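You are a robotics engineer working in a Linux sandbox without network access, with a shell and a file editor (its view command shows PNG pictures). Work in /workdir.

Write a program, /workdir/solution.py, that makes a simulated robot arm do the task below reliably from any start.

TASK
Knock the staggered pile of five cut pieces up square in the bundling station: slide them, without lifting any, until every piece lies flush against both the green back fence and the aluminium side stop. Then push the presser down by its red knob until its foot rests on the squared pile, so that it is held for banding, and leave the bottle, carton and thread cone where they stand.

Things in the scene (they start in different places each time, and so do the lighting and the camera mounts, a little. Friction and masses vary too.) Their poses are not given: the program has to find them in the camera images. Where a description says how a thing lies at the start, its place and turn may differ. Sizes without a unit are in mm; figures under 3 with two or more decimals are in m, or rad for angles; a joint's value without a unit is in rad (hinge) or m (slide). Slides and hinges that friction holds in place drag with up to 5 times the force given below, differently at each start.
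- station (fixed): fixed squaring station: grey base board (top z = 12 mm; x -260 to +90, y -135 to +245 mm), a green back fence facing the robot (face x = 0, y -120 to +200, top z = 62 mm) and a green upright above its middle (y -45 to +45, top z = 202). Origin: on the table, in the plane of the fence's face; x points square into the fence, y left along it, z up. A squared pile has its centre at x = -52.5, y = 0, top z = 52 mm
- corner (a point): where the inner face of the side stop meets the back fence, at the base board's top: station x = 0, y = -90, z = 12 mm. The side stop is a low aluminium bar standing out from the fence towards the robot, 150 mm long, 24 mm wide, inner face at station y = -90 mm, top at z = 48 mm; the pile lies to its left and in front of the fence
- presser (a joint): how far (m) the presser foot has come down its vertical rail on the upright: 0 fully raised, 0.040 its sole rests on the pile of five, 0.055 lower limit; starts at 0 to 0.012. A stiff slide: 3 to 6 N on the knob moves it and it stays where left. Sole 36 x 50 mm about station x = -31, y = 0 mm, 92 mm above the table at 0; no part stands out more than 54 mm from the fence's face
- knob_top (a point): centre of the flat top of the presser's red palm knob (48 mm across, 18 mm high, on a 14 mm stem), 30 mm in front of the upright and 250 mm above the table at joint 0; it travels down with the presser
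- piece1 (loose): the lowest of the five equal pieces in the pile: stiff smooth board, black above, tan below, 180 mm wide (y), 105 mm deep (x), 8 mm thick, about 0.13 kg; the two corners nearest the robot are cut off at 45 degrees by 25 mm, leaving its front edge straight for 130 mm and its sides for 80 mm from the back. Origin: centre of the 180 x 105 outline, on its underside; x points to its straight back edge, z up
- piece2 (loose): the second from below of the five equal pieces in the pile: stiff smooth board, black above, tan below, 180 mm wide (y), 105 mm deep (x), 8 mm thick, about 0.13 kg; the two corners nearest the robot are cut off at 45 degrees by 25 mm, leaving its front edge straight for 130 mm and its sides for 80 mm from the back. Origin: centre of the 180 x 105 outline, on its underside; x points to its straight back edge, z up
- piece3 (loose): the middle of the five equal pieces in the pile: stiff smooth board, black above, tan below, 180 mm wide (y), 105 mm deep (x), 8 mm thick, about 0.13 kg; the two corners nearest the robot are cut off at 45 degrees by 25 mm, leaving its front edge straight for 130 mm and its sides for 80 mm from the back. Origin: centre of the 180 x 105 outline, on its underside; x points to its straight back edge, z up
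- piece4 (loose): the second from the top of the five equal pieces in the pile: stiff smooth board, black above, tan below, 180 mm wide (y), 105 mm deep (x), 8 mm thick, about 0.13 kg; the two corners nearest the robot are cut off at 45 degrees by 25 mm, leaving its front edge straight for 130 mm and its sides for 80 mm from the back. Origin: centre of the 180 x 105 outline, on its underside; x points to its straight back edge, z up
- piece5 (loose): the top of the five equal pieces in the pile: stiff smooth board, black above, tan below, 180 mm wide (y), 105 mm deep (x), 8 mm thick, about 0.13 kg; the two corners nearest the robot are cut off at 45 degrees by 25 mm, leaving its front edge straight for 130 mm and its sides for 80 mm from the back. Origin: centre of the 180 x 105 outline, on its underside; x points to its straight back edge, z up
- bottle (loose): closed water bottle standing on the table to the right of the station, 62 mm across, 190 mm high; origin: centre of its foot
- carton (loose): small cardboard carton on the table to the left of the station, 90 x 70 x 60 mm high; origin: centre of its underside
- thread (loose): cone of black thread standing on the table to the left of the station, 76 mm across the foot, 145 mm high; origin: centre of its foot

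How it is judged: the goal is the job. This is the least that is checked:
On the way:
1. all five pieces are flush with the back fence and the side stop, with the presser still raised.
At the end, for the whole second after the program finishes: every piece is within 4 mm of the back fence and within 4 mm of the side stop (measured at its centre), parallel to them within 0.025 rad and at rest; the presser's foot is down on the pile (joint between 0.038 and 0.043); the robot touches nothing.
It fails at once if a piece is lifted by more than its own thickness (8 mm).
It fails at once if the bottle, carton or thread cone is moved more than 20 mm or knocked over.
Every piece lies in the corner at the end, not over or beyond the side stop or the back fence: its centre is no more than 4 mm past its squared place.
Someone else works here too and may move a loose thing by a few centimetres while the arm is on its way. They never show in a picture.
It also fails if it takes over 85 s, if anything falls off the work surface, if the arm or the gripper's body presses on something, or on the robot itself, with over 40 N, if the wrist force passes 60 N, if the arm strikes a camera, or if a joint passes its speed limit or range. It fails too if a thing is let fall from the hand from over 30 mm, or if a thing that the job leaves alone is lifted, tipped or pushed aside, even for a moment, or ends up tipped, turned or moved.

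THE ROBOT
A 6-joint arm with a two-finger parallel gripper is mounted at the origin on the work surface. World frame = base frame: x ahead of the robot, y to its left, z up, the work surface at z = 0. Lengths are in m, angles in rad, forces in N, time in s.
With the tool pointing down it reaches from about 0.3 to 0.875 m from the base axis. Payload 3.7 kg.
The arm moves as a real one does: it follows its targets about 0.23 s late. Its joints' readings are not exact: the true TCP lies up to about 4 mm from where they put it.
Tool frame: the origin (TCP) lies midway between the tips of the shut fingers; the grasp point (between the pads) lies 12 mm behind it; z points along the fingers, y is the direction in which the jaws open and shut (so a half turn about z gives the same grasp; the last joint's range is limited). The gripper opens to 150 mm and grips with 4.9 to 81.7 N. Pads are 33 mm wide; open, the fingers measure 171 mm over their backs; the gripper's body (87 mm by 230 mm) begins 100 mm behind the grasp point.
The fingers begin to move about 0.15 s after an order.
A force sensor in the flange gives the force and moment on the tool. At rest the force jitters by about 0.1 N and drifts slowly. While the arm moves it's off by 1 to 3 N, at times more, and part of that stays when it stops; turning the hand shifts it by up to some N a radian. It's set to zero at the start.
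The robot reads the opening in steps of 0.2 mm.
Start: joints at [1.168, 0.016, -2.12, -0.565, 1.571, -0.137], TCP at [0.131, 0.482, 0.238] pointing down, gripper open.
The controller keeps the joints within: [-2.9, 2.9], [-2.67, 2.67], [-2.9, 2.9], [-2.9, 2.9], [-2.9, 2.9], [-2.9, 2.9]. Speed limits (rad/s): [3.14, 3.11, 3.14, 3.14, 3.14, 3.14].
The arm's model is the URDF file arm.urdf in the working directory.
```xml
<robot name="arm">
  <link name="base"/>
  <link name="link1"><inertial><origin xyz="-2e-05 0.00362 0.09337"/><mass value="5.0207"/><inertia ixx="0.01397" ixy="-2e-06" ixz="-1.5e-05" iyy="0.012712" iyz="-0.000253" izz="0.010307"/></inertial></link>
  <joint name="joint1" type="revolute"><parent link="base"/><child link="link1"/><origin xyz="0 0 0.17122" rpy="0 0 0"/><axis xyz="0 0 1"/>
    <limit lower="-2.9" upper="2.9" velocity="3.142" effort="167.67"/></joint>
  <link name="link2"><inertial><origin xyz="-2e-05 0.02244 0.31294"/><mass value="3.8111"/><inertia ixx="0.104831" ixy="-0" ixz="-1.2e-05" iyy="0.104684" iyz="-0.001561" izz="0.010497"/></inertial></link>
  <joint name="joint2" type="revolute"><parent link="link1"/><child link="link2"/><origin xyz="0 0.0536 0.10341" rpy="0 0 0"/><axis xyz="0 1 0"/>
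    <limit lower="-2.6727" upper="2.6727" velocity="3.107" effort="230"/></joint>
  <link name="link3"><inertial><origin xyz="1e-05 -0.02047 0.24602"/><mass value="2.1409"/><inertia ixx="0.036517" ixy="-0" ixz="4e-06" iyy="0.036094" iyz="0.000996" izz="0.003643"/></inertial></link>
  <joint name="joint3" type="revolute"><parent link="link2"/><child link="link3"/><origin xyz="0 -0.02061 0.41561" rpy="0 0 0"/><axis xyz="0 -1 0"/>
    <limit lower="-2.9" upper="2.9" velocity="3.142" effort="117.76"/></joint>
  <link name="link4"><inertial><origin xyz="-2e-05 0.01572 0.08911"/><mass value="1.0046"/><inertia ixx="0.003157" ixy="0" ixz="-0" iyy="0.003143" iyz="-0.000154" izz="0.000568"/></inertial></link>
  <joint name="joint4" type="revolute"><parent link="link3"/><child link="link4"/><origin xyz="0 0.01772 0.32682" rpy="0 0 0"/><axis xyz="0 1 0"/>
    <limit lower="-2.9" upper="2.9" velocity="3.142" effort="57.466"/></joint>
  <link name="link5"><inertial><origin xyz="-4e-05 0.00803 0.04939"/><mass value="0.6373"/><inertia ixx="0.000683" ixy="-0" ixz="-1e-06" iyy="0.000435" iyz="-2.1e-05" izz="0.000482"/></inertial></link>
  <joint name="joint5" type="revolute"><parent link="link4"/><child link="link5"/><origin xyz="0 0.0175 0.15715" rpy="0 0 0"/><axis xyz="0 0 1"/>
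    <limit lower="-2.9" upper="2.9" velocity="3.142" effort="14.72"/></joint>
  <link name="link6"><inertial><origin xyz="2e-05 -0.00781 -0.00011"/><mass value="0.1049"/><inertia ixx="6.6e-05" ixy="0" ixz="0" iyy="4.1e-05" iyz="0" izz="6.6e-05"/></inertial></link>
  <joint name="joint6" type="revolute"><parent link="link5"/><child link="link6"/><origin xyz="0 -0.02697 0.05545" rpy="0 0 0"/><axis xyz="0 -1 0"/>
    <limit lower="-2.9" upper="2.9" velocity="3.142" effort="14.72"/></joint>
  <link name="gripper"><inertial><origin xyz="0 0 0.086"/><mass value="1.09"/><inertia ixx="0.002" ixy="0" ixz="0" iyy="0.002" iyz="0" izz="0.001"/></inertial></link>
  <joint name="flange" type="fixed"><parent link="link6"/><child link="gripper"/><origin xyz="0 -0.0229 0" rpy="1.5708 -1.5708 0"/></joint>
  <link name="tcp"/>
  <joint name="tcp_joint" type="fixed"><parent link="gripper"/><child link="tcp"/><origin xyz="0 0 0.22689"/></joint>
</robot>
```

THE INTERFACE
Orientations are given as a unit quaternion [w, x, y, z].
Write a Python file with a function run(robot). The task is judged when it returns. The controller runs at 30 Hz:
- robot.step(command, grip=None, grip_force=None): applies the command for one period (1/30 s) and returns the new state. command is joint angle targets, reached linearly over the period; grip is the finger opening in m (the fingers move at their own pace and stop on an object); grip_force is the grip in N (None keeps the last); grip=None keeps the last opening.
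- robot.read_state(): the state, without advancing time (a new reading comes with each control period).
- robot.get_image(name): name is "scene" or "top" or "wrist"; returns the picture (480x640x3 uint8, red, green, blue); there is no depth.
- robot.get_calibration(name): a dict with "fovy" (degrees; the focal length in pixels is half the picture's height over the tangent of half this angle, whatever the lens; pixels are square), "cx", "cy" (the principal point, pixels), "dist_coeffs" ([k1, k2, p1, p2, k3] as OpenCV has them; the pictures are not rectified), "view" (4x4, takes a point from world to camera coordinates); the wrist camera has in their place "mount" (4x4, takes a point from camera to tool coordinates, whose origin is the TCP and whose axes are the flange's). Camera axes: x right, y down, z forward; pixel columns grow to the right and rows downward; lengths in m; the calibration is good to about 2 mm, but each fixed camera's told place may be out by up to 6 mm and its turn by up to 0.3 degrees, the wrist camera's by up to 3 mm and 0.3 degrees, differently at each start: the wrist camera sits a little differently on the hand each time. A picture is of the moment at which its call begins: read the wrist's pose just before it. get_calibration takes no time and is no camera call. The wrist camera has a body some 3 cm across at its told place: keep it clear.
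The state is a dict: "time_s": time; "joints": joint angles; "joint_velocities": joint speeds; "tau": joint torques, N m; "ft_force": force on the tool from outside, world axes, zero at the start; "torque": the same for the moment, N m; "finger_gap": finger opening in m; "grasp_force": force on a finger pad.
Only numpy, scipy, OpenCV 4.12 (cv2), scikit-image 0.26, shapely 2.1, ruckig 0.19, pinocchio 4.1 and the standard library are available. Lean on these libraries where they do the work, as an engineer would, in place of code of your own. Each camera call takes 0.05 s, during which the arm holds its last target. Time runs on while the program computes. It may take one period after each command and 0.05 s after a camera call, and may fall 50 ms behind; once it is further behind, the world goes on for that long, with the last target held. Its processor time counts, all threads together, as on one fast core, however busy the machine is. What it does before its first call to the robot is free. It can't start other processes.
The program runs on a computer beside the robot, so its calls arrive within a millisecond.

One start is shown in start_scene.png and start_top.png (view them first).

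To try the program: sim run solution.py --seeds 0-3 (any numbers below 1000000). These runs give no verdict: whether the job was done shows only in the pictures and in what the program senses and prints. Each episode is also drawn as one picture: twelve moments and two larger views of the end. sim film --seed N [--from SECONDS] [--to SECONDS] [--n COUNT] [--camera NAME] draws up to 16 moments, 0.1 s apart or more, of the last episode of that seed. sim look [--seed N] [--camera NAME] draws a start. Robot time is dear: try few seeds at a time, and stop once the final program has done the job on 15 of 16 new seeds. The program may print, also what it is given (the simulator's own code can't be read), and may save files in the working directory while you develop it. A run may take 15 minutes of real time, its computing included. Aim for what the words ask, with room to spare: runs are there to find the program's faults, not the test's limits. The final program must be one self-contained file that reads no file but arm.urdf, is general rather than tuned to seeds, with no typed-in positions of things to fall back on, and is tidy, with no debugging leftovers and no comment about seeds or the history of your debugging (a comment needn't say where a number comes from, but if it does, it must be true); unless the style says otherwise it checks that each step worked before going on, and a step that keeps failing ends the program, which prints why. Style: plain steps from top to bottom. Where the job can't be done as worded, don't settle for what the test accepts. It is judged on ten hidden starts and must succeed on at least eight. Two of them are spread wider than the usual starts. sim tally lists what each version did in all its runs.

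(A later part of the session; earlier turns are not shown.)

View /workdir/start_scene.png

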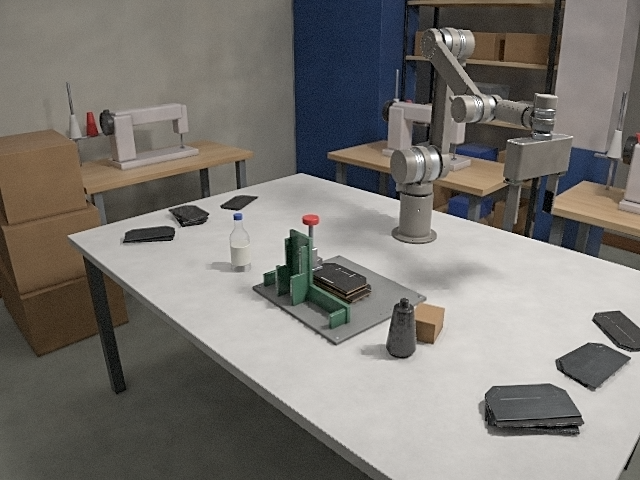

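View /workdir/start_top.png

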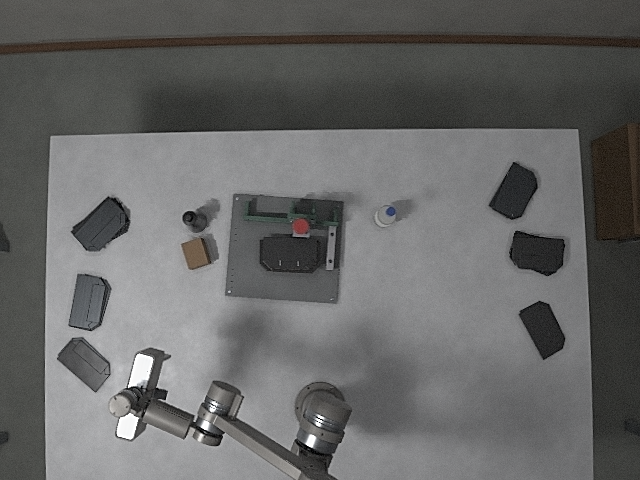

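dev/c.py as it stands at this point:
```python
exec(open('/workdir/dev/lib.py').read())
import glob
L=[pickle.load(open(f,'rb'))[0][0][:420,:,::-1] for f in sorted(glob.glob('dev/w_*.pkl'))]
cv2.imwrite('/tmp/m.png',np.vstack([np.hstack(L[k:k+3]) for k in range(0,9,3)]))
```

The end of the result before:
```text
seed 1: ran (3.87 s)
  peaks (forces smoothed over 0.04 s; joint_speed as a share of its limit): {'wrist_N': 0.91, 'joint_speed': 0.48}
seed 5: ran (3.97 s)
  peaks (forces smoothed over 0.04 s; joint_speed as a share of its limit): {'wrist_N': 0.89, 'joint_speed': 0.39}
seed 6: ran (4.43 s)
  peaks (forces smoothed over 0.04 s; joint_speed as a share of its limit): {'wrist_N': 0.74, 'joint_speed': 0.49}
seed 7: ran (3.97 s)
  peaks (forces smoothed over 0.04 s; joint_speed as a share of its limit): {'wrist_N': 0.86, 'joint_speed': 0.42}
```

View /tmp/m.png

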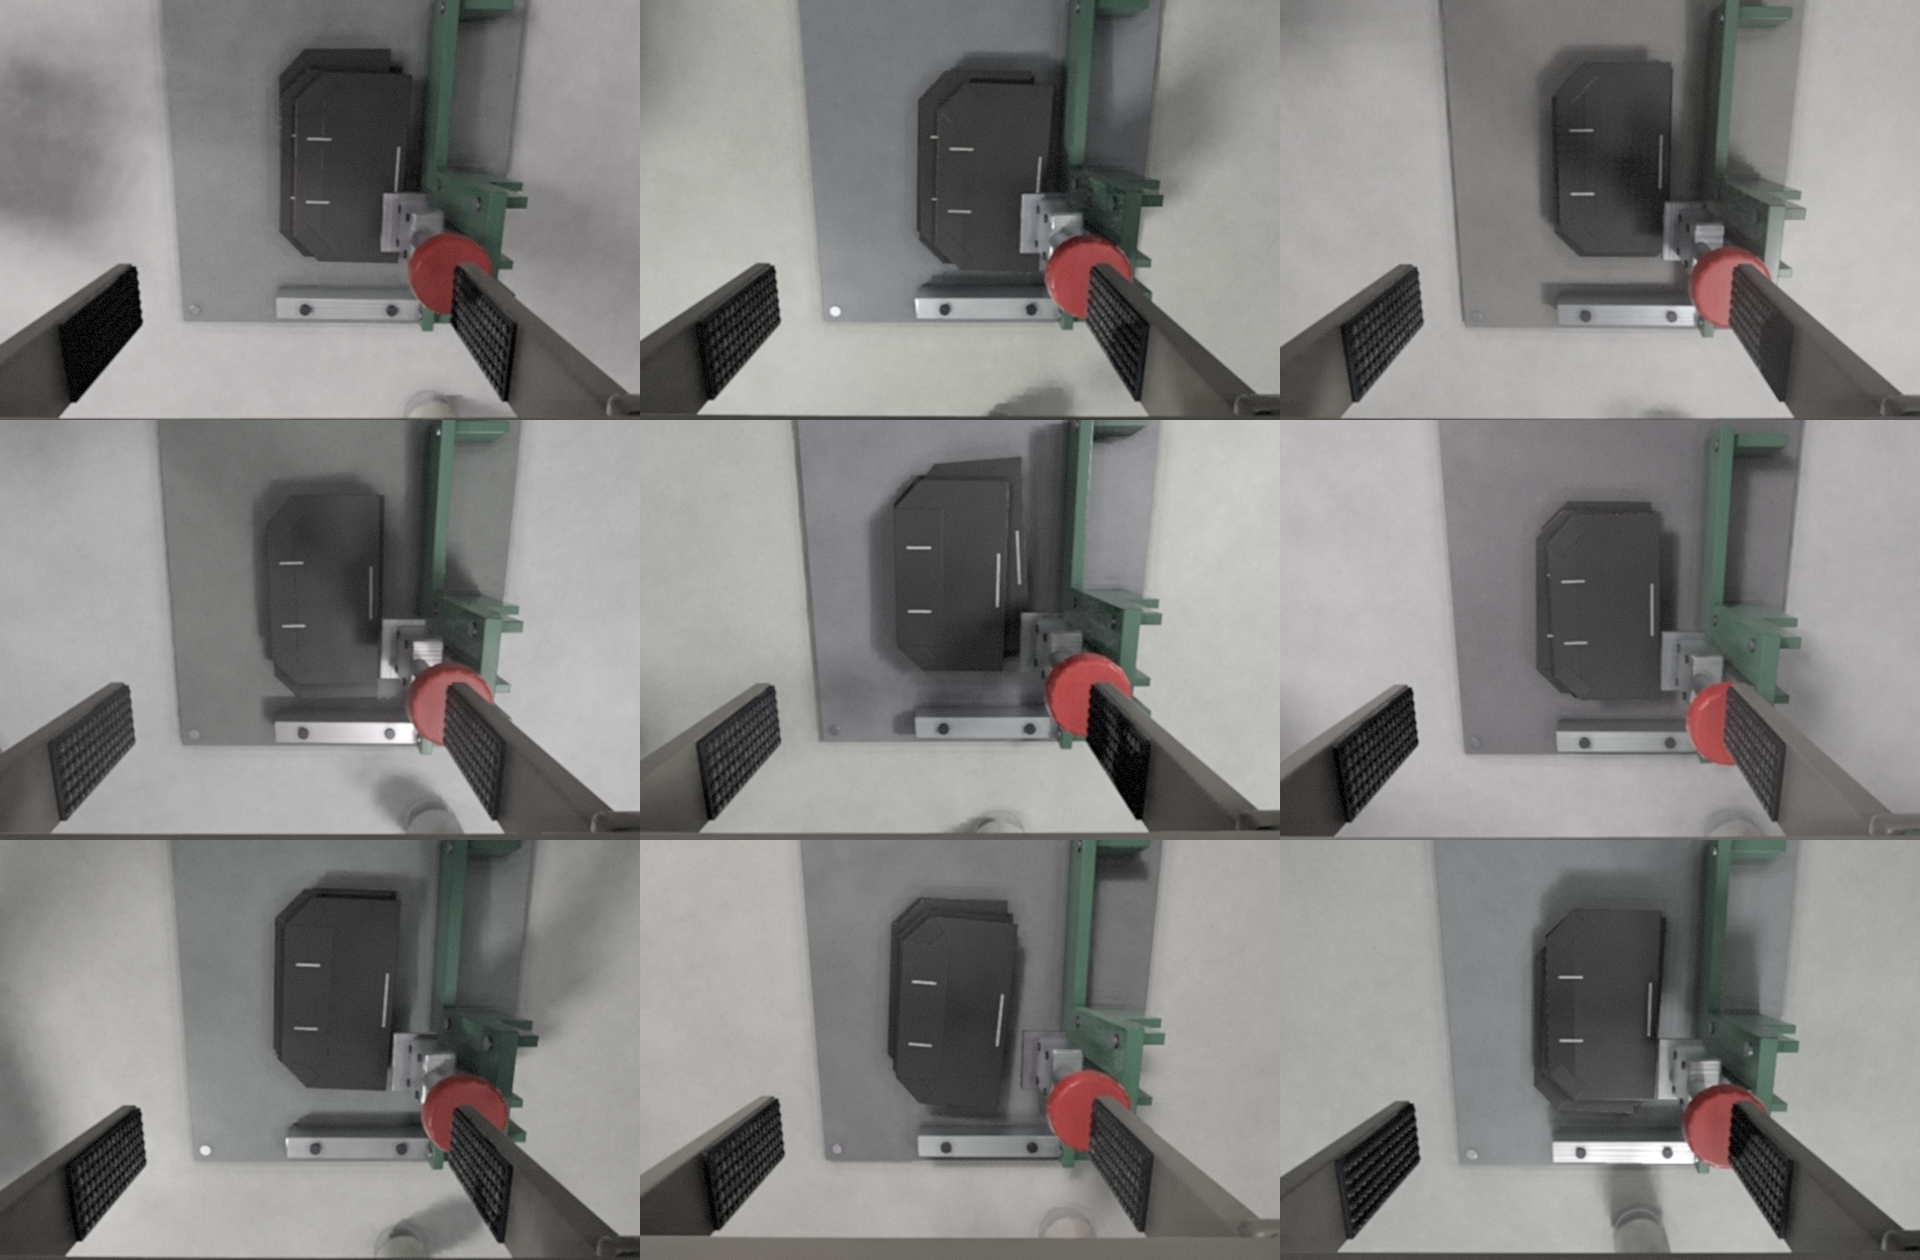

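```bash
cd /workdir; cat > dev/p4.py <<'E'
exec(open('/workdir/dev/lib.py').read())
def run(robot):
    np.set_printoptions(precision=1,suppress=True)
    a=Arm(robot); top=(robot.get_image('top'),robot.get_calibration('top'))
    sc,yaw,S=coarse(View(*top)); Si=np.linalg.inv(S); shots=[]
    a.move(tool(S,-.116,.009,.28),v=.35); a.wait(.6); shots.append(a.shot())
    pos=lambda: apply(Si,a.fk(a.s['joints'])[:3,3])
    def push(d,L,F,vf,tag):
        a.wait(.3); f0=np.array(a.s['ft_force']); dw=S[:3,:3]@np.array(d); s=0; i=0
        while s<L+.015:
            v=np.clip(.8*(L-s-.004),.004,vf); s+=v*DT
            T=a.T.copy(); T[:3,3]+=dw*v*DT; a.go(T); f=Si[:3,:3]@(a.s['ft_force']-f0); i+=1
            if i%15==0 and F>5: print('   ',pos()*1e3,f)
            if -f@d>F: break
        p=pos(); print(tag,round(a.s['time_s'],1),p*1e3,f)
        if F>5: a.wait(.2); print(tag,pos()*1e3,Si[:3,:3]@(a.s['ft_force']-f0))
        return p
    def obl():
        T=tool(S,-.21,.07,.125); T[:3,:3]=S[:3,:3]@pin.rpy.rpyToMatrix(-.26,0,0)@Si[:3,:3]@T[:3,:3]
        a.move(T,grip=0.); a.wait(.7); shots.append(a.shot())
    def stroke(x,y,yaw,gap,d,L,tag):
        a.move(tool(S,x,y,.125,yaw),grip=gap,grip_force=60); a.wait(.4); a.move(tool(S,x,y,.022,yaw))
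        z=push((0,0,-1),.008,3,.01,'touch')[2]
        T=tool(S,x,y,z+.003,yaw); a.go(T); a.wait(.3)
        p=push(d,L,15,.025,tag); a.move(tool(S,p[0]-.02*d[0],p[1]-.02*d[1],z+.003,yaw)); a.move(tool(S,p[0]-.02*d[0],p[1]-.02*d[1],.125,yaw))
    a.move(tool(S,-.21,.07,.28)); obl()
    stroke(-.215,.075,0,.06,(1,0,0),.215-.1215,'front'); obl()
    a.move(tool(S,-.21,.2,.125))
    stroke(-.047,.2,np.pi/2,.028,(0,-1,0),.2-.1065,'side'); a.move(tool(S,-.21,.2,.125)); obl()
    a.move(tool(S,-.21,.07,.28),grip=.15);a.move(tool(S,-.116,.009,.28)); a.wait(.6); shots.append(a.shot())
    pickle.dump((shots,S),open('dev/o_%d.pkl'%int(S[0,3]*1e6),'wb'))
E
sim run dev/p4.py --seeds 1,4;  cat > dev/c.py <<'E'
exec(open('/workdir/dev/lib.py').read())
import glob
R=[]
for f in sorted(glob.glob('dev/o_*.pkl')):
    sh=pickle.load(open(f,'rb'))[0]
    R.append(np.hstack([s[0][:420,:,::-1] for s in sh[1:4]]))
cv2.imwrite('/tmp/m.png',np.vstack(R))
E
python3 dev/c.py
```

View /tmp/m.png

```text
seed 1: ran (46.13 s)
  peaks (forces smoothed over 0.04 s; joint_speed as a share of its limit): {'wrist_N': 34.16, 'joint_speed': 0.48}
  printed:
    touch 10.4 [-214.9   75.    13.1] [-3.7  0.8  5.9]
        [-207.9   75.4   16.1] [-0.5 -0.4  0.6]
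        [-195.6   75.    16.1] [-0.7 -0.8  0.3]
        [-183.    75.    16.2] [-0.6 -0.   1.2]
        [-170.3   75.    16.5] [-2.7  0.1  2.3]
        [-158.1   75.    16.1] [-2.4  0.4  2.4]
        [-147.4   75.    16.1] [-2.7 -0.   2.6]
        [-140.1   75.    16.1] [-3.3  0.4  1.8]
        [-135.3   75.    16.1] [-3.4  0.5  2.1]
        [-132.    75.    16.1] [-3.2 -0.3  2. ]
        [-129.8   75.    16.1] [-4.3  0.   2.4]
        [-127.8   75.    16.1] [-4.4  0.3  2.5]
        [-125.7   75.    16.1] [-4.1 -0.1  3.1]
        [-123.9   75.    16.1] [-5.5 -0.5  4.3]
        [-121.8   74.9   16. ] [-5.6 -1.   4.4]
        [-119.8   75.    16. ] [-5.7 -1.5  3.8]
        [-117.8   75.    16. ] [-7.1 -1.6  4.8]
    front 19.4 [-117.5   75.    15.9] [-16.5  -1.4  15.1]
    front [-117.4   75.    15.9] [-23.4  -1.2  23.6]
    touch 28.3 [-47. 200.  14.] [-2.2 -1.   3.9]
        [-47.1 192.9  16.9] [-0.3  0.9  0.7]
        [-47.  180.6  17. ] [0.1 1.  1.2]
        [-47.  168.1  17. ] [0.6 1.  0.5]
        [-47.  155.6  17. ] [0.2 0.2 0.4]
        [-47.  143.3  17. ] [-0.6  1.7  1. ]
        [-47.  132.5  17. ] [-0.6  2.9  0.5]
        [-47.  125.1  17. ] [-0.7  2.4  1.1]
        [-47.  120.2  17. ] [-0.9  2.1  1.3]
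        [-47. 117.  17.] [-0.7  2.1  0.5]
        [-47.  114.8  17. ] [-0.7  1.5 -0.1]
        [-47.  112.8  17. ] [-1.1  1.4  0.4]
        [-47.  110.8  17. ] [-0.6  1.4  0.4]
        [-47.  108.8  17. ] [-1.2  2.2  0.5]
        [-47.  107.1  17. ] [-0.7  4.4 -0. ]
        [-47.  104.9  17. ] [-1.2  4.7  0. ]
        [-47.  102.8  17. ] [-0.4  5.2  0.1]
        [-47.  100.8  17. ] [-0.5  4.9 -0.4]
        [-47.   98.7  17. ] [-0.5  5.5 -0.9]
        [-47.   96.7  17. ] [-0.3  4.9 -0.9]
        [-47.1  96.5  17.1] [ 0.8 11.4 -1.6]
    side 39.2 [-47.1  96.5  17.2] [ 0.7 15.4 -1.6]
    side [-47.2  96.6  17.3] [ 0.9 17.  -1. ]
seed 4: ran (44.47 s)
  peaks (forces smoothed over 0.04 s; joint_speed as a share of its limit): {'wrist_N': 34.88, 'joint_speed': 0.4}
  printed:
    touch 10.9 [-215.    75.    13.3] [-3.6  0.4  7. ]
        [-207.5   75.3   17.1] [ 1.  -0.3 -0.3]
        [-195.6   75.    16.4] [ 0.3 -0.1 -0.5]
        [-183.1   75.    16.3] [-0.2  0.3  0.1]
        [-170.6   75.    16.3] [-0.   0.3 -0.1]
        [-158.1   75.    16.3] [0.9 0.4 0.1]
        [-147.5   75.    16.3] [-1.4 -0.3  2.2]
        [-140.1   75.    16.3] [-1.5 -1.4  1. ]
        [-135.2   75.    16.3] [-1.6 -0.5  1.2]
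        [-132.    75.    16.3] [-2.  -0.6  1.6]
        [-129.8   75.    16.3] [-1.7 -1.   1. ]
        [-127.8   75.    16.4] [-2.7 -0.2  2. ]
        [-125.8   75.    16.4] [-2.8 -0.   2.6]
        [-123.8   75.    16.3] [-2.5 -0.3  3. ]
        [-122.4   75.    16.2] [-8.8 -1.1  8.7]
        [-120.4   75.1   16.2] [-6.  -1.2  4.9]
        [-118.6   75.1   16.2] [-5.7 -0.7  3.9]
        [-116.6   75.1   16.1] [-12.   -0.2  10.7]
        [-114.6   75.1   16.1] [-5.5 -0.6  3.9]
    front 20.9 [-113.4   75.1   16.1] [-16.1  -1.   15.9]
    front [-113.4   75.1   16. ] [-23.3  -2.2  23.5]
    touch 29.8 [-47.  200.   14.2] [-4.4 -1.5  5.2]
        [-47.  192.8  17.1] [-0.7 -0.2  0.1]
        [-47.  180.6  17.2] [-0.8 -0.4  1. ]
        [-47.  168.1  17.2] [-0.4 -1.1  1.1]
        [-47.  155.7  17.2] [-1.  1.  0.]
        [-47.  143.2  17.2] [-1.4  0.5  0.8]
        [-47.  132.4  17.2] [-0.4  1.2  0.2]
        [-47.  125.1  17.2] [-0.1  0.6  0.6]
        [-47.  120.2  17.2] [-0.7  1.3 -0.7]
        [-47.  117.   17.2] [-0.5  0.4 -0.6]
        [-47.  114.8  17.2] [-0.6  0.4 -0.6]
        [-47.  112.7  17.2] [-0.9  0.6 -0.3]
        [-47.  110.7  17.2] [-0.1  0.9 -0.4]
        [-47.3 110.5  17.3] [-0.7  7.7 -1.3]
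        [-47.4 110.5  17.5] [-0.7 13.9 -1.5]
    side 37.6 [-47.4 110.5  17.6] [-0.9 15.4 -1.7]
    side [-47.4 110.6  17.7] [-0.6 16.8 -1.1]
seed 1 drawn, picture: /workdir/pics/film_29_1.png
seed 4 drawn, picture: /workdir/pics/film_29_4.png
2 run
```

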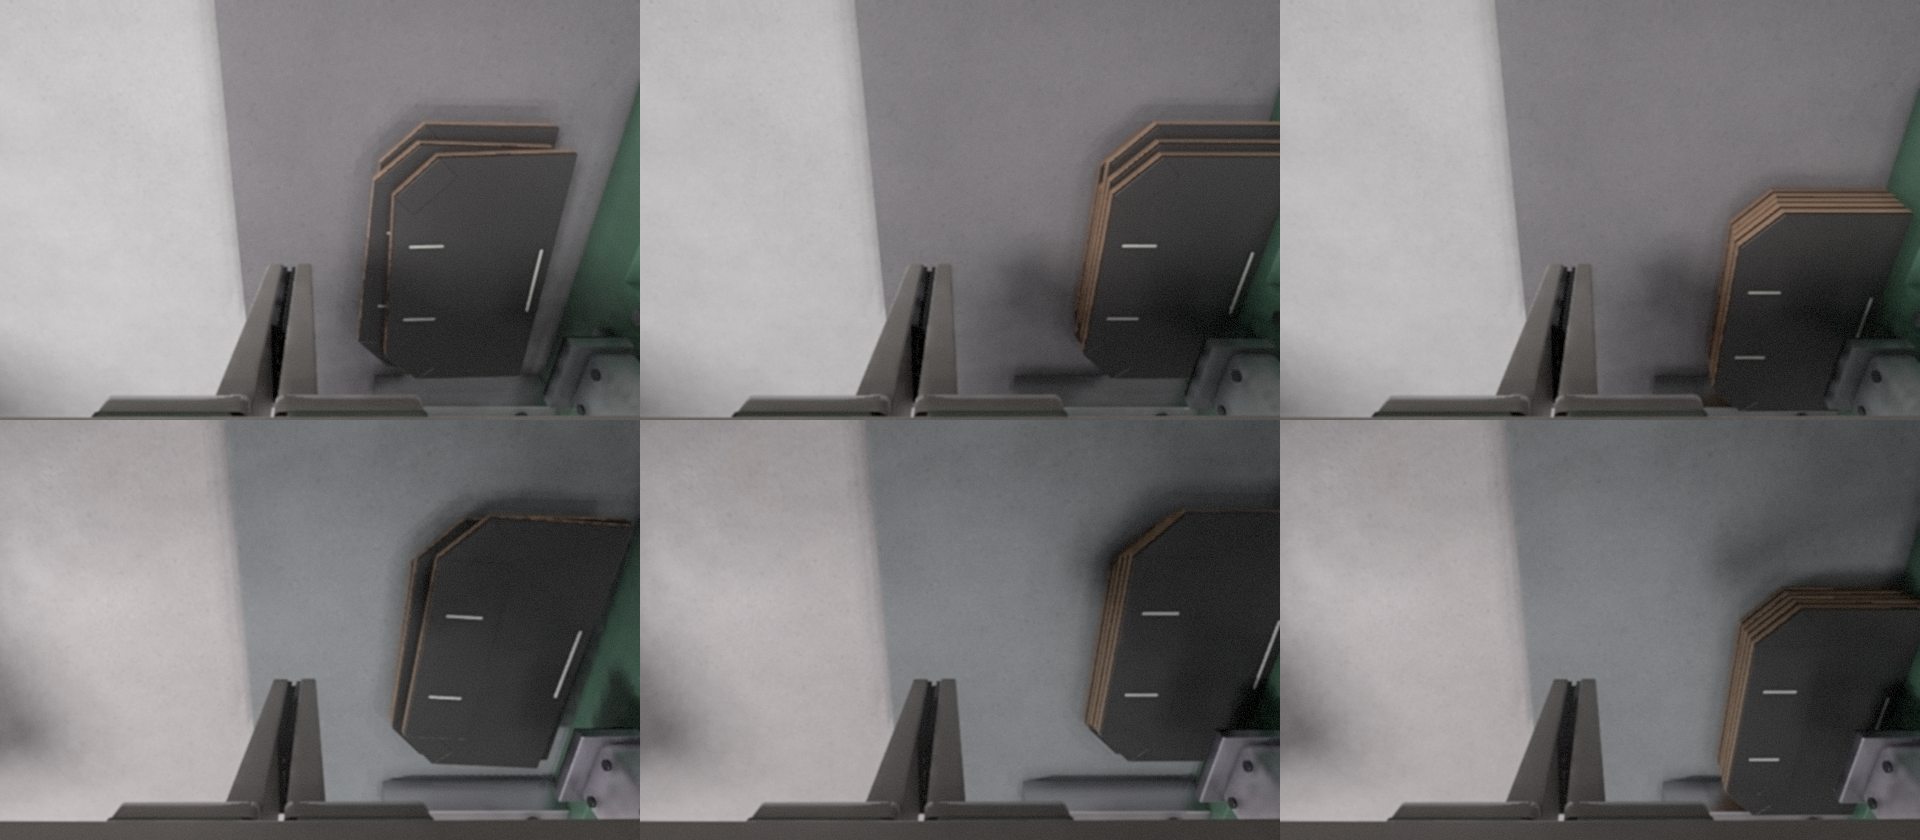

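```bash
cd /workdir; cat > solution.py <<'E'
"""Square a pile of five pieces in the bundling station, then push the presser down on it.

The fingers hang straight down and serve as a flat pusher as tall as the pile. One stroke
drives the pieces to the back fence, a second along the fence to the side stop; each ends on
force. The pieces' tan edges are then inspected, and only a square pile is pressed.

Lengths are in m and, unless named otherwise, in the station's frame.
"""
from collections import namedtuple

import cv2
import numpy as np
import pinocchio as pin
import ruckig
from scipy.ndimage import gaussian_filter1d, map_coordinates
from scipy.optimize import least_squares

DT = 1 / 30

# Station and pieces
BOARD_FRONT, BOARD_BACK, BOARD_RIGHT, BOARD_LEFT, BOARD_Z = -0.260, 0.090, -0.135, 0.245, 0.012
STOP_Y, STOP_WIDTH, STOP_LENGTH, STOP_Z = -0.090, 0.024, 0.150, 0.048
KNOB_X, KNOB_RAISED_Z, KNOB_PRESSED_Z = -0.030, 0.250, 0.210
DEPTH, WIDTH, CHAMFER, PILE_Z = 0.105, 0.180, 0.025, 0.052

# Hand
FINGER_HALF_WIDTH, FINGER_THICKNESS, FULL_GAP = 0.0165, 0.0105, 0.150
CAMERA_BESIDE_KNOB = 0.058   # least y of the wrist camera as it passes the knob
UPRIGHT_REACH = 0.39         # nearer the base than this, a hand at board height has to lean

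# Motion
TRAVEL_Z = 0.280             # fingertips clear the knob and the bottle
TIP_CLEARANCE = 0.003        # fingertips above the board during a stroke
SEAT_FORCE = 16.0            # N, well above the drag of the pile
ABORT_FORCE = 45.0           # N

# Checks
PLACE_TOLERANCE = 0.004      # a wall of the pile against its squared place
STEP_TOLERANCE = 0.002       # one piece against the others
TURN_TOLERANCE = 0.018       # rad
ROUNDS = 2

Pile = namedtuple("Pile", "x y front left")


class StepFailed(Exception):
    pass


def pose(x, y, z, roll=0.0, pitch=0.0, yaw=0.0):
    return pin.SE3(pin.rpy.rpyToMatrix(roll, pitch, yaw), np.array([x, y, z]))


def hand(x, y, z, yaw, roll=0.0, pitch=0.0):
    """Tool pose pointing down with the camera's side towards yaw, then tilted about x and y."""
    return pose(x, y, z, roll, pitch) * pose(0, 0, 0, np.pi, 0, yaw)


def transform(frame, points):
    return np.asarray(points, float) @ frame.rotation.T + frame.translation


# ---------------------------------------------------------------- the arm

class Arm:
    """Cartesian moves. Poses and forces are in self.frame."""

    def __init__(self, robot):
        self.robot = robot
        self.model = pin.buildModelFromUrdf("arm.urdf")
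        self.data = self.model.createData()
        self.tcp_id = self.model.getFrameId("tcp")
        self.frame = pin.SE3.Identity()
        self.state = robot.read_state()
        self.joints = np.array(self.state["joints"])
        self.force_zero = np.zeros(3)
        self.gap = FULL_GAP

    def forward(self, joints):
        pin.framesForwardKinematics(self.model, self.data, np.asarray(joints))
        return self.data.oMf[self.tcp_id].copy()

    def target(self):
        return self.frame.actInv(self.forward(self.joints))

    def position(self):
        return self.frame.actInv(self.forward(self.state["joints"])).translation.copy()

    def force(self):
        return self.frame.rotation.T @ (self.state["ft_force"] - self.force_zero)

    def command(self, goal):
        """Send one period's target."""
        goal, joints = self.frame * goal, self.joints.copy()
        for _ in range(10):
            error = pin.log6(self.forward(joints).actInv(goal)).vector
            if np.linalg.norm(error) < 1e-6:
                break
            jacobian = pin.computeFrameJacobian(self.model, self.data, joints, self.tcp_id)
            joints += np.linalg.solve(jacobian, error)
        if (np.any(np.abs(joints) > self.model.upperPositionLimit - 0.02)
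                or np.any(np.abs(joints - self.joints) > 0.9 * self.model.velocityLimit * DT)):
            raise StepFailed("the hand cannot reach where it has to go")
        self.joints = joints
        self.state = self.robot.step(joints, grip=self.gap, grip_force=60.0)

    def move(self, goal):
        """Go smoothly along a straight line."""
        start = self.target()
        shift = goal.translation - start.translation
        turn = pin.log3(start.rotation.T @ goal.rotation)
        seconds = max(np.linalg.norm(shift) / 0.4, np.linalg.norm(turn) / 1.6, 0.01)
        limits, profile = ruckig.InputParameter(1), ruckig.Trajectory(1)
        limits.current_position, limits.target_position = [0.0], [seconds]
        limits.max_velocity, limits.max_acceleration, limits.max_jerk = [1.0], [3.0], [20.0]
        ruckig.Ruckig(1).calculate(limits, profile)
        for t in np.arange(DT, profile.duration + DT, DT):
            share = profile.at_time(min(t, profile.duration))[0][0] / seconds
            self.command(pin.SE3(start.rotation @ pin.exp3(share * turn),
                                 start.translation + share * shift))

    def move_by(self, shift):
        self.move(pose(*shift) * self.target())

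    def settle(self, seconds=0.6):
        """Let the arm catch up with its target, then zero the force."""
        goal, forces = self.target(), []
        for _ in range(round(seconds / DT)):
            self.command(goal)
            forces.append(self.state["ft_force"])
        self.force_zero = np.mean(forces[-4:], axis=0)

    def look_from(self, goal, gap):
        self.gap = gap
        self.move(goal)
        self.settle()
        for _ in range(10):
            if abs(self.state["finger_gap"] - gap) < 0.01:
                break
            self.settle(0.2)
        calibration = self.robot.get_calibration("wrist")
        camera = self.forward(self.robot.read_state()["joints"]).homogeneous @ calibration["mount"]
        return View(self.robot.get_image("wrist"), calibration, np.linalg.inv(camera))


# ---------------------------------------------------------------- seeing

class View:
    """A picture together with the camera that took it."""

    def __init__(self, image, calibration, world_to_camera):
        self.image = image
        self.grey = cv2.cvtColor(image, cv2.COLOR_RGB2GRAY).astype(np.float32)
        focal = image.shape[0] / 2 / np.tan(np.radians(calibration["fovy"]) / 2)
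        self.matrix = np.array([[focal, 0, calibration["cx"]], [0, focal, calibration["cy"]], [0, 0, 1]])
        self.distortion = np.array(calibration["dist_coeffs"], float)
        self.world_to_camera = pin.SE3(np.array(world_to_camera))

    def project(self, frame, points):
        local = transform(self.world_to_camera * frame, points)
        pixels, _ = cv2.projectPoints(local.reshape(-1, 3), np.zeros(3), np.zeros(3),
                                      self.matrix, self.distortion)
        return pixels.reshape(local.shape[:-1] + (2,))

    def sample(self, channel, frame, points):
        pixels = self.project(frame, points)
        return map_coordinates(channel, [pixels[..., 1], pixels[..., 0]], order=1, mode="nearest")

    def point_at_height(self, frame, pixels, z):
        camera = (self.world_to_camera * frame).inverse()
        flat = cv2.undistortPoints(np.array(pixels, float).reshape(-1, 1, 2), self.matrix, self.distortion)
        rays = cv2.convertPointsToHomogeneous(flat)[:, 0] @ camera.rotation.T
        return camera.translation + rays * (z - camera.translation[2]) / rays[:, 2:]


def edge(start, end, z, brighter, count=20):
    """Points along a level edge, and the level direction in which the picture gets brighter."""
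    return np.linspace([*start, z], [*end, z], count), np.tile([*brighter, 0.0], (count, 1))


def join(*edges):
    return tuple(np.vstack(part) for part in zip(*edges))


def find_station(view):
    """Rough pose from above: the red knob, and the turn that puts the dark board around it."""
    hue, saturation, value = cv2.split(cv2.cvtColor(view.image, cv2.COLOR_RGB2HSV))
    red = ((hue < 6) | (hue > 172)) & (saturation > 80) & (value > 50)
    _, _, stats, centres = cv2.connectedComponentsWithStats(red.astype(np.uint8))
    blobs = [i for i in 1 + np.argsort(-stats[1:, cv2.CC_STAT_AREA])[:3] if stats[i, cv2.CC_STAT_AREA] > 40]
    points, outward = join(
        edge((BOARD_FRONT, BOARD_RIGHT), (BOARD_FRONT, BOARD_LEFT), BOARD_Z, (-1, 0)),
        edge((BOARD_BACK, BOARD_RIGHT), (BOARD_BACK, BOARD_LEFT), BOARD_Z, (1, 0)),
        edge((BOARD_FRONT, BOARD_RIGHT), (BOARD_BACK, BOARD_RIGHT), BOARD_Z, (0, -1)),
        edge((BOARD_FRONT, BOARD_LEFT), (BOARD_BACK, BOARD_LEFT), BOARD_Z, (0, 1)))
    smooth = np.log(cv2.GaussianBlur(view.grey, (0, 0), 1.5) + 1)
    best_contrast, best = 0.08, None
    for blob in blobs:
        knob = view.point_at_height(pin.SE3.Identity(), centres[blob], KNOB_RAISED_Z - 0.006)[0]
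        for yaw in np.arange(-0.8, 0.8, 0.01):
            station = pose(knob[0], knob[1], 0, yaw=yaw) * pose(-KNOB_X, 0, 0)
            outside, inside = view.sample(smooth, station, [points + 0.008 * outward, points - 0.008 * outward])
            contrast = np.mean(outside - inside)
            if contrast > best_contrast:
                best_contrast, best = contrast, station
    if best is None:
        raise StepFailed("the station is not in the top camera's picture")
    return best


def refine_station(view, station):
    """Fit the station's place and turn to the edges of its board and side stop."""
    stop_end, stop_outer = -STOP_LENGTH, STOP_Y - STOP_WIDTH
    board = [edge((BOARD_FRONT, -0.120), (BOARD_FRONT, 0.160), BOARD_Z, (-1, 0), 40),
             edge((-0.240, BOARD_RIGHT), (-0.190, BOARD_RIGHT), BOARD_Z, (0, -1)),
             edge((BOARD_BACK, 0.070), (BOARD_BACK, 0.160), BOARD_Z, (1, 0))]
    stop = [edge((stop_end + 0.005, STOP_Y), (-0.060, STOP_Y), STOP_Z, (0, -1))]
    for edges, search in ((board, 0.025), (board, 0.008), (board + stop, 0.004)):
        points, brighter = join(*edges)
        offsets = np.arange(-search, search, 0.00025)
        lines = points[:, None] + offsets[:, None] * brighter[:, None]
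        slope = gaussian_filter1d(view.sample(view.grey, station, lines), 3, order=1)
        found = view.project(station, lines[np.arange(len(points)), slope.argmax(axis=1)])

        def misfit_mm(change):
            moved = station * pose(*change[:3], yaw=change[3])
            seen = np.array([view.point_at_height(moved, found[points[:, 2] == z], z)
                             for z in (BOARD_Z, STOP_Z) if z in points[:, 2]], object)
            across = np.sum((np.vstack(list(seen)).astype(float) - points) * brighter, axis=1)
            return 1000 * np.append(across, 0.2 * moved.translation[2])

        fit = least_squares(misfit_mm, np.zeros(4), loss="soft_l1", f_scale=0.5, x_scale=0.001)
        station = station * pose(*fit.x[:3], yaw=fit.x[3])
    if np.mean(np.abs(fit.fun) < 1.5) < 0.6:
        raise StepFailed("the station's edges do not fit the wrist camera's picture")
    return station
E
python3 - <<'E'
import ruckig,cv2,numpy as np,time
x=np.random.rand(100000,3)+[0,0,1];t=time.time();cv2.projectPoints(x,np.zeros(3),np.zeros(3),np.eye(3),np.zeros(5));print(time.time()-t)
E
cat > dev/t1.py <<'E'
import sys,glob,pickle,time; sys.path.insert(0,'.')
from solution import *
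np.set_printoptions(precision=1,suppress=True)
for f in sorted(glob.glob('dev/top_*.pkl')):
    (im,cal),S=pickle.load(open(f,'rb')); t=time.time(); s=find_station(View(im,cal,cal['view'])); d=pin.SE3(S).actInv(s)
    print(d.translation*1e3,round(pin.log3(d.rotation)[2],3),round(time.time()-t,2))
def V(sh): return View(sh[0],sh[1],np.linalg.inv(sh[2]@sh[1]['mount']))
D=[pickle.load(open(f,'rb')) for f in sorted(glob.glob('dev/w_*.pkl'))]
for f in sorted(glob.glob('dev/o_*.pkl')):
    sh,S=pickle.load(open(f,'rb')); D+=[(sh[0],S),(sh[4],S)]
L=[]
for sh,S in D:
    v=V(sh); t=time.time(); s=refine_station(v,pin.SE3(S)); d=pin.SE3(S).actInv(s)
    print('w',d.translation*1e3,round(pin.log3(d.rotation)[2],3),round(time.time()-t,2))
    im=cv2.resize(sh[0][...,::-1],None,fx=2,fy=2)
    for P in ([[-.26,.245,.012],[-.26,-.135,.012],[.09,-.135,.012],[.09,.245,.012]],[[0,-.09,.048],[-.15,-.09,.048],[-.15,-.114,.048],[0,-.114,.048]],[[0,.2,.012],[0,.045,.012],[0,.045,.062],[0,.2,.062]],[[0,.09,.052],[-.08,.09,.052],[-.105,.065,.052],[-.105,-.065,.052],[-.08,-.09,.052],[0,-.09,.052]]):
        P=np.array(P)
        for a,b in zip(P,np.roll(P,1,0)):
            for p in v.project(s,np.linspace(a,b,14)): cv2.circle(im,tuple(np.round(p*2+.5).astype(int)),1,(0,255,255),-1)
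    L.append(im[:700,300:1060])
cv2.imwrite('/tmp/m.png',np.vstack([np.hstack(L[2:5]),np.hstack([L[8],L[10],L[12]])]))
E
python3 dev/t1.py
```

View /tmp/m.png

```text
[ 0.2 -0.6  0. ] 0.0 0.02
[1.4 0.8 0. ] -0.01 0.01
[-0.3  0.9  0. ] 0.0 0.01
[-0.4  2.4  0. ] 0.0 0.01
[-1.3  1.2  0. ] 0.01 0.01
[ 0.6 -1.6  0. ] 0.01 0.01
[ 0.  -1.1  0. ] -0.02 0.01
[ 0.3 -1.1  0. ] -0.01 0.01
[-1.2 -0.7  0. ] 0.02 0.01
[1.6 1.1 0. ] 0.0 0.01
[-0.4 -0.7  0. ] 0.0 0.01
[-1.2 -1.   0. ] 0.0 0.01
[0.7 0.5 0. ] -0.01 0.01
[-0.5  1.1  0. ] -0.01 0.01
[-1.3 -0.5  0. ] 0.01 0.01
[0.3 2.1 0. ] 0.0 0.01
w [5.6 3.4 9.3] -0.008 0.02
w [3.7 3.2 6.3] -0.001 0.01
w [ 2.7 -5.9  5.2] -0.01 0.01
w [ 0.2 -2.2  5.1] -0.006 0.01
w [-1.3  5.1  8.5] -0.0 0.02
w [  3.7 -11.7   6.1] -0.0 0.02
w [14.6  2.5  4.6] -0.005 0.01
w [4.4 3.9 1.3] 0.007 0.01
w [-1.5 -1.4  5.4] -0.002 0.01
w [  3.7 -11.7   6.1] -0.0 0.02
w [  3.7 -11.9   6. ] -0.001 0.01
w [10.1  4.1  3.7] 0.001 0.02
w [10.   4.   3.5] 0.002 0.02
Traceback (most recent call last):
  File "<stdin>", line 1, in <module>
ImportError: libstdc++.so.6: cannot open shared object file: No such file or directory
```

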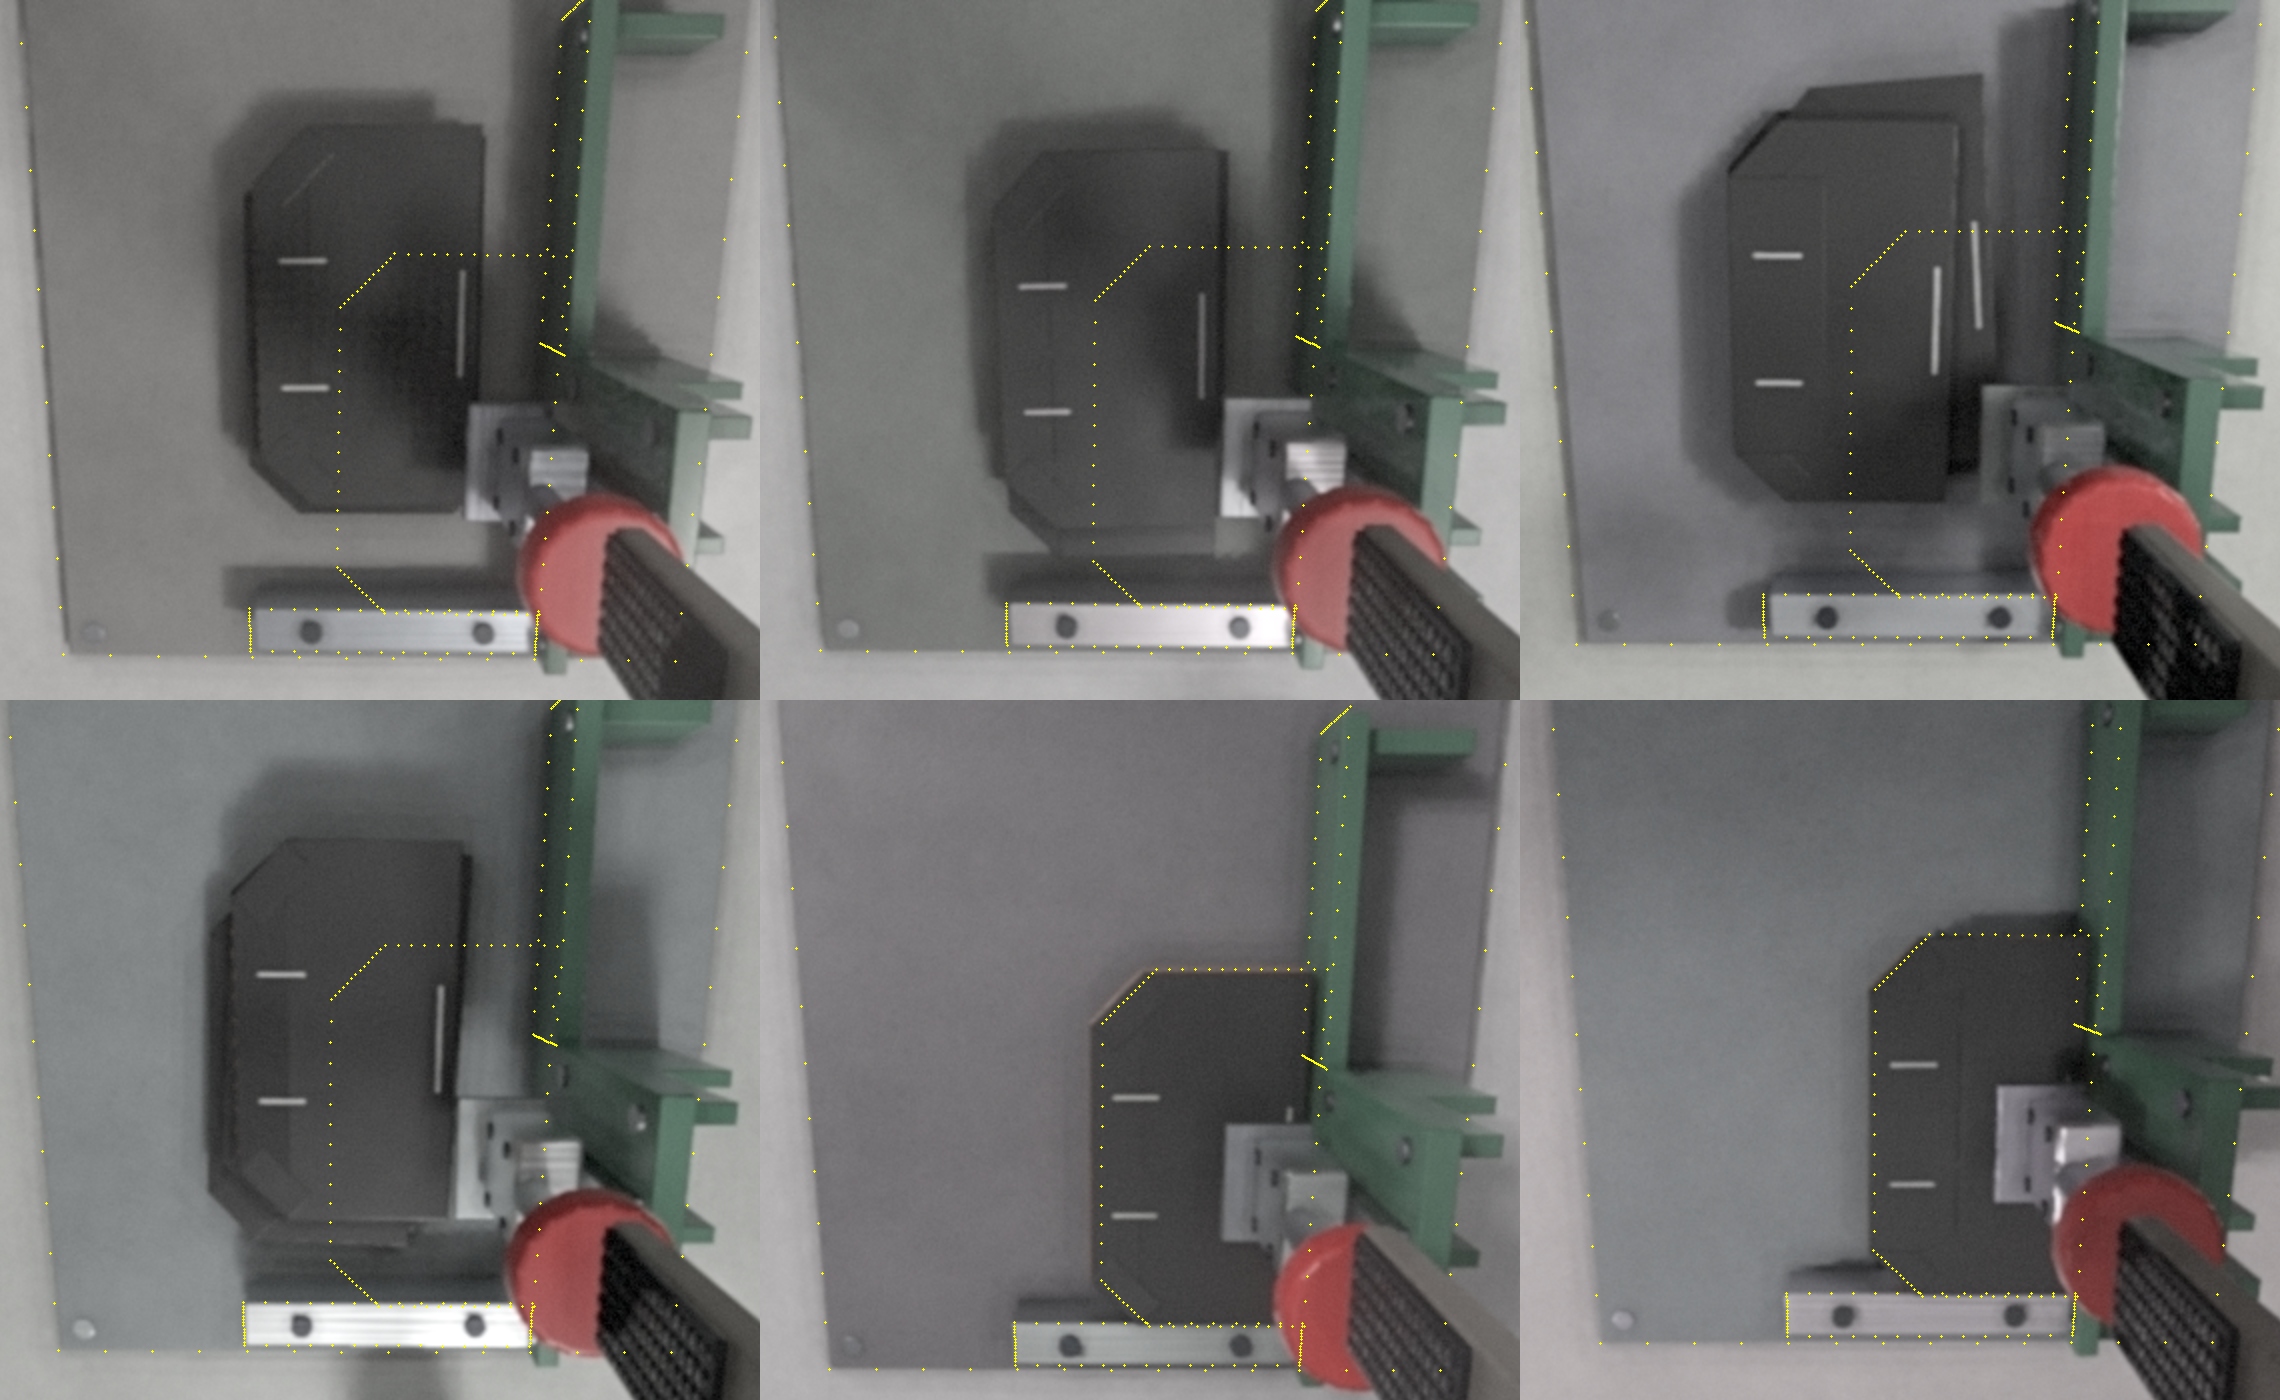

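```bash
cd /workdir; cat > dev/t2.py <<'E'
import sys,glob,pickle,time; sys.path.insert(0,'.')
from solution import *
def V(sh): return View(sh[0],sh[1],np.linalg.inv(sh[2]@sh[1]['mount']))
D=[pickle.load(open(f,'rb')) for f in sorted(glob.glob('dev/w_*.pkl'))]
for f in sorted(glob.glob('dev/o_*.pkl')):
    sh,S=pickle.load(open(f,'rb')); D+=[(sh[0],S)]
E=[edge((-.26,-.05),(-.26,.1),.012,(1,0)),edge((.09,.08),(.09,.15),.012,(1,0)),edge((0,.07),(0,.17),.062,(1,0)),edge((-.15,-.11),(-.15,-.094),.048,(1,0)),edge((-.145,-.09),(-.135,-.09),.048,(0,1)),edge((-.24,-.135),(-.19,-.135),.012,(0,1))]
rows=[]
for sh,S in D:
    v=V(sh); s=refine_station(v,pin.SE3(S)); r=[]
    for p,n in E:
        o=np.arange(-.03,.03,.0002); L=p[:,None]+o[:,None]*n[:,None]
        c=np.stack([v.sample(v.image[...,k].astype(float),s,L).mean(0) for k in (2,1,0)],1)
        t=np.tile(c,(110,1,1)).astype('u1').copy(); t[:8,150]=255; t[:4,::50]=255
        cv2.polylines(t,[np.c_[np.arange(300),110-c.mean(1)*.45].astype(int)],False,(0,255,255))
        cv2.polylines(t,[np.c_[np.arange(300),100-(c[:,1]-c[:,[0,2]].mean(1))*2].astype(int)],False,(0,255,0))
        t[:,-2:]=0; t[-2:]=0; r.append(t)
    rows.append(np.hstack(r))
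cv2.imwrite('/tmp/m.png',np.vstack(rows))
E
python3 dev/t2.py
```

View /tmp/m.png

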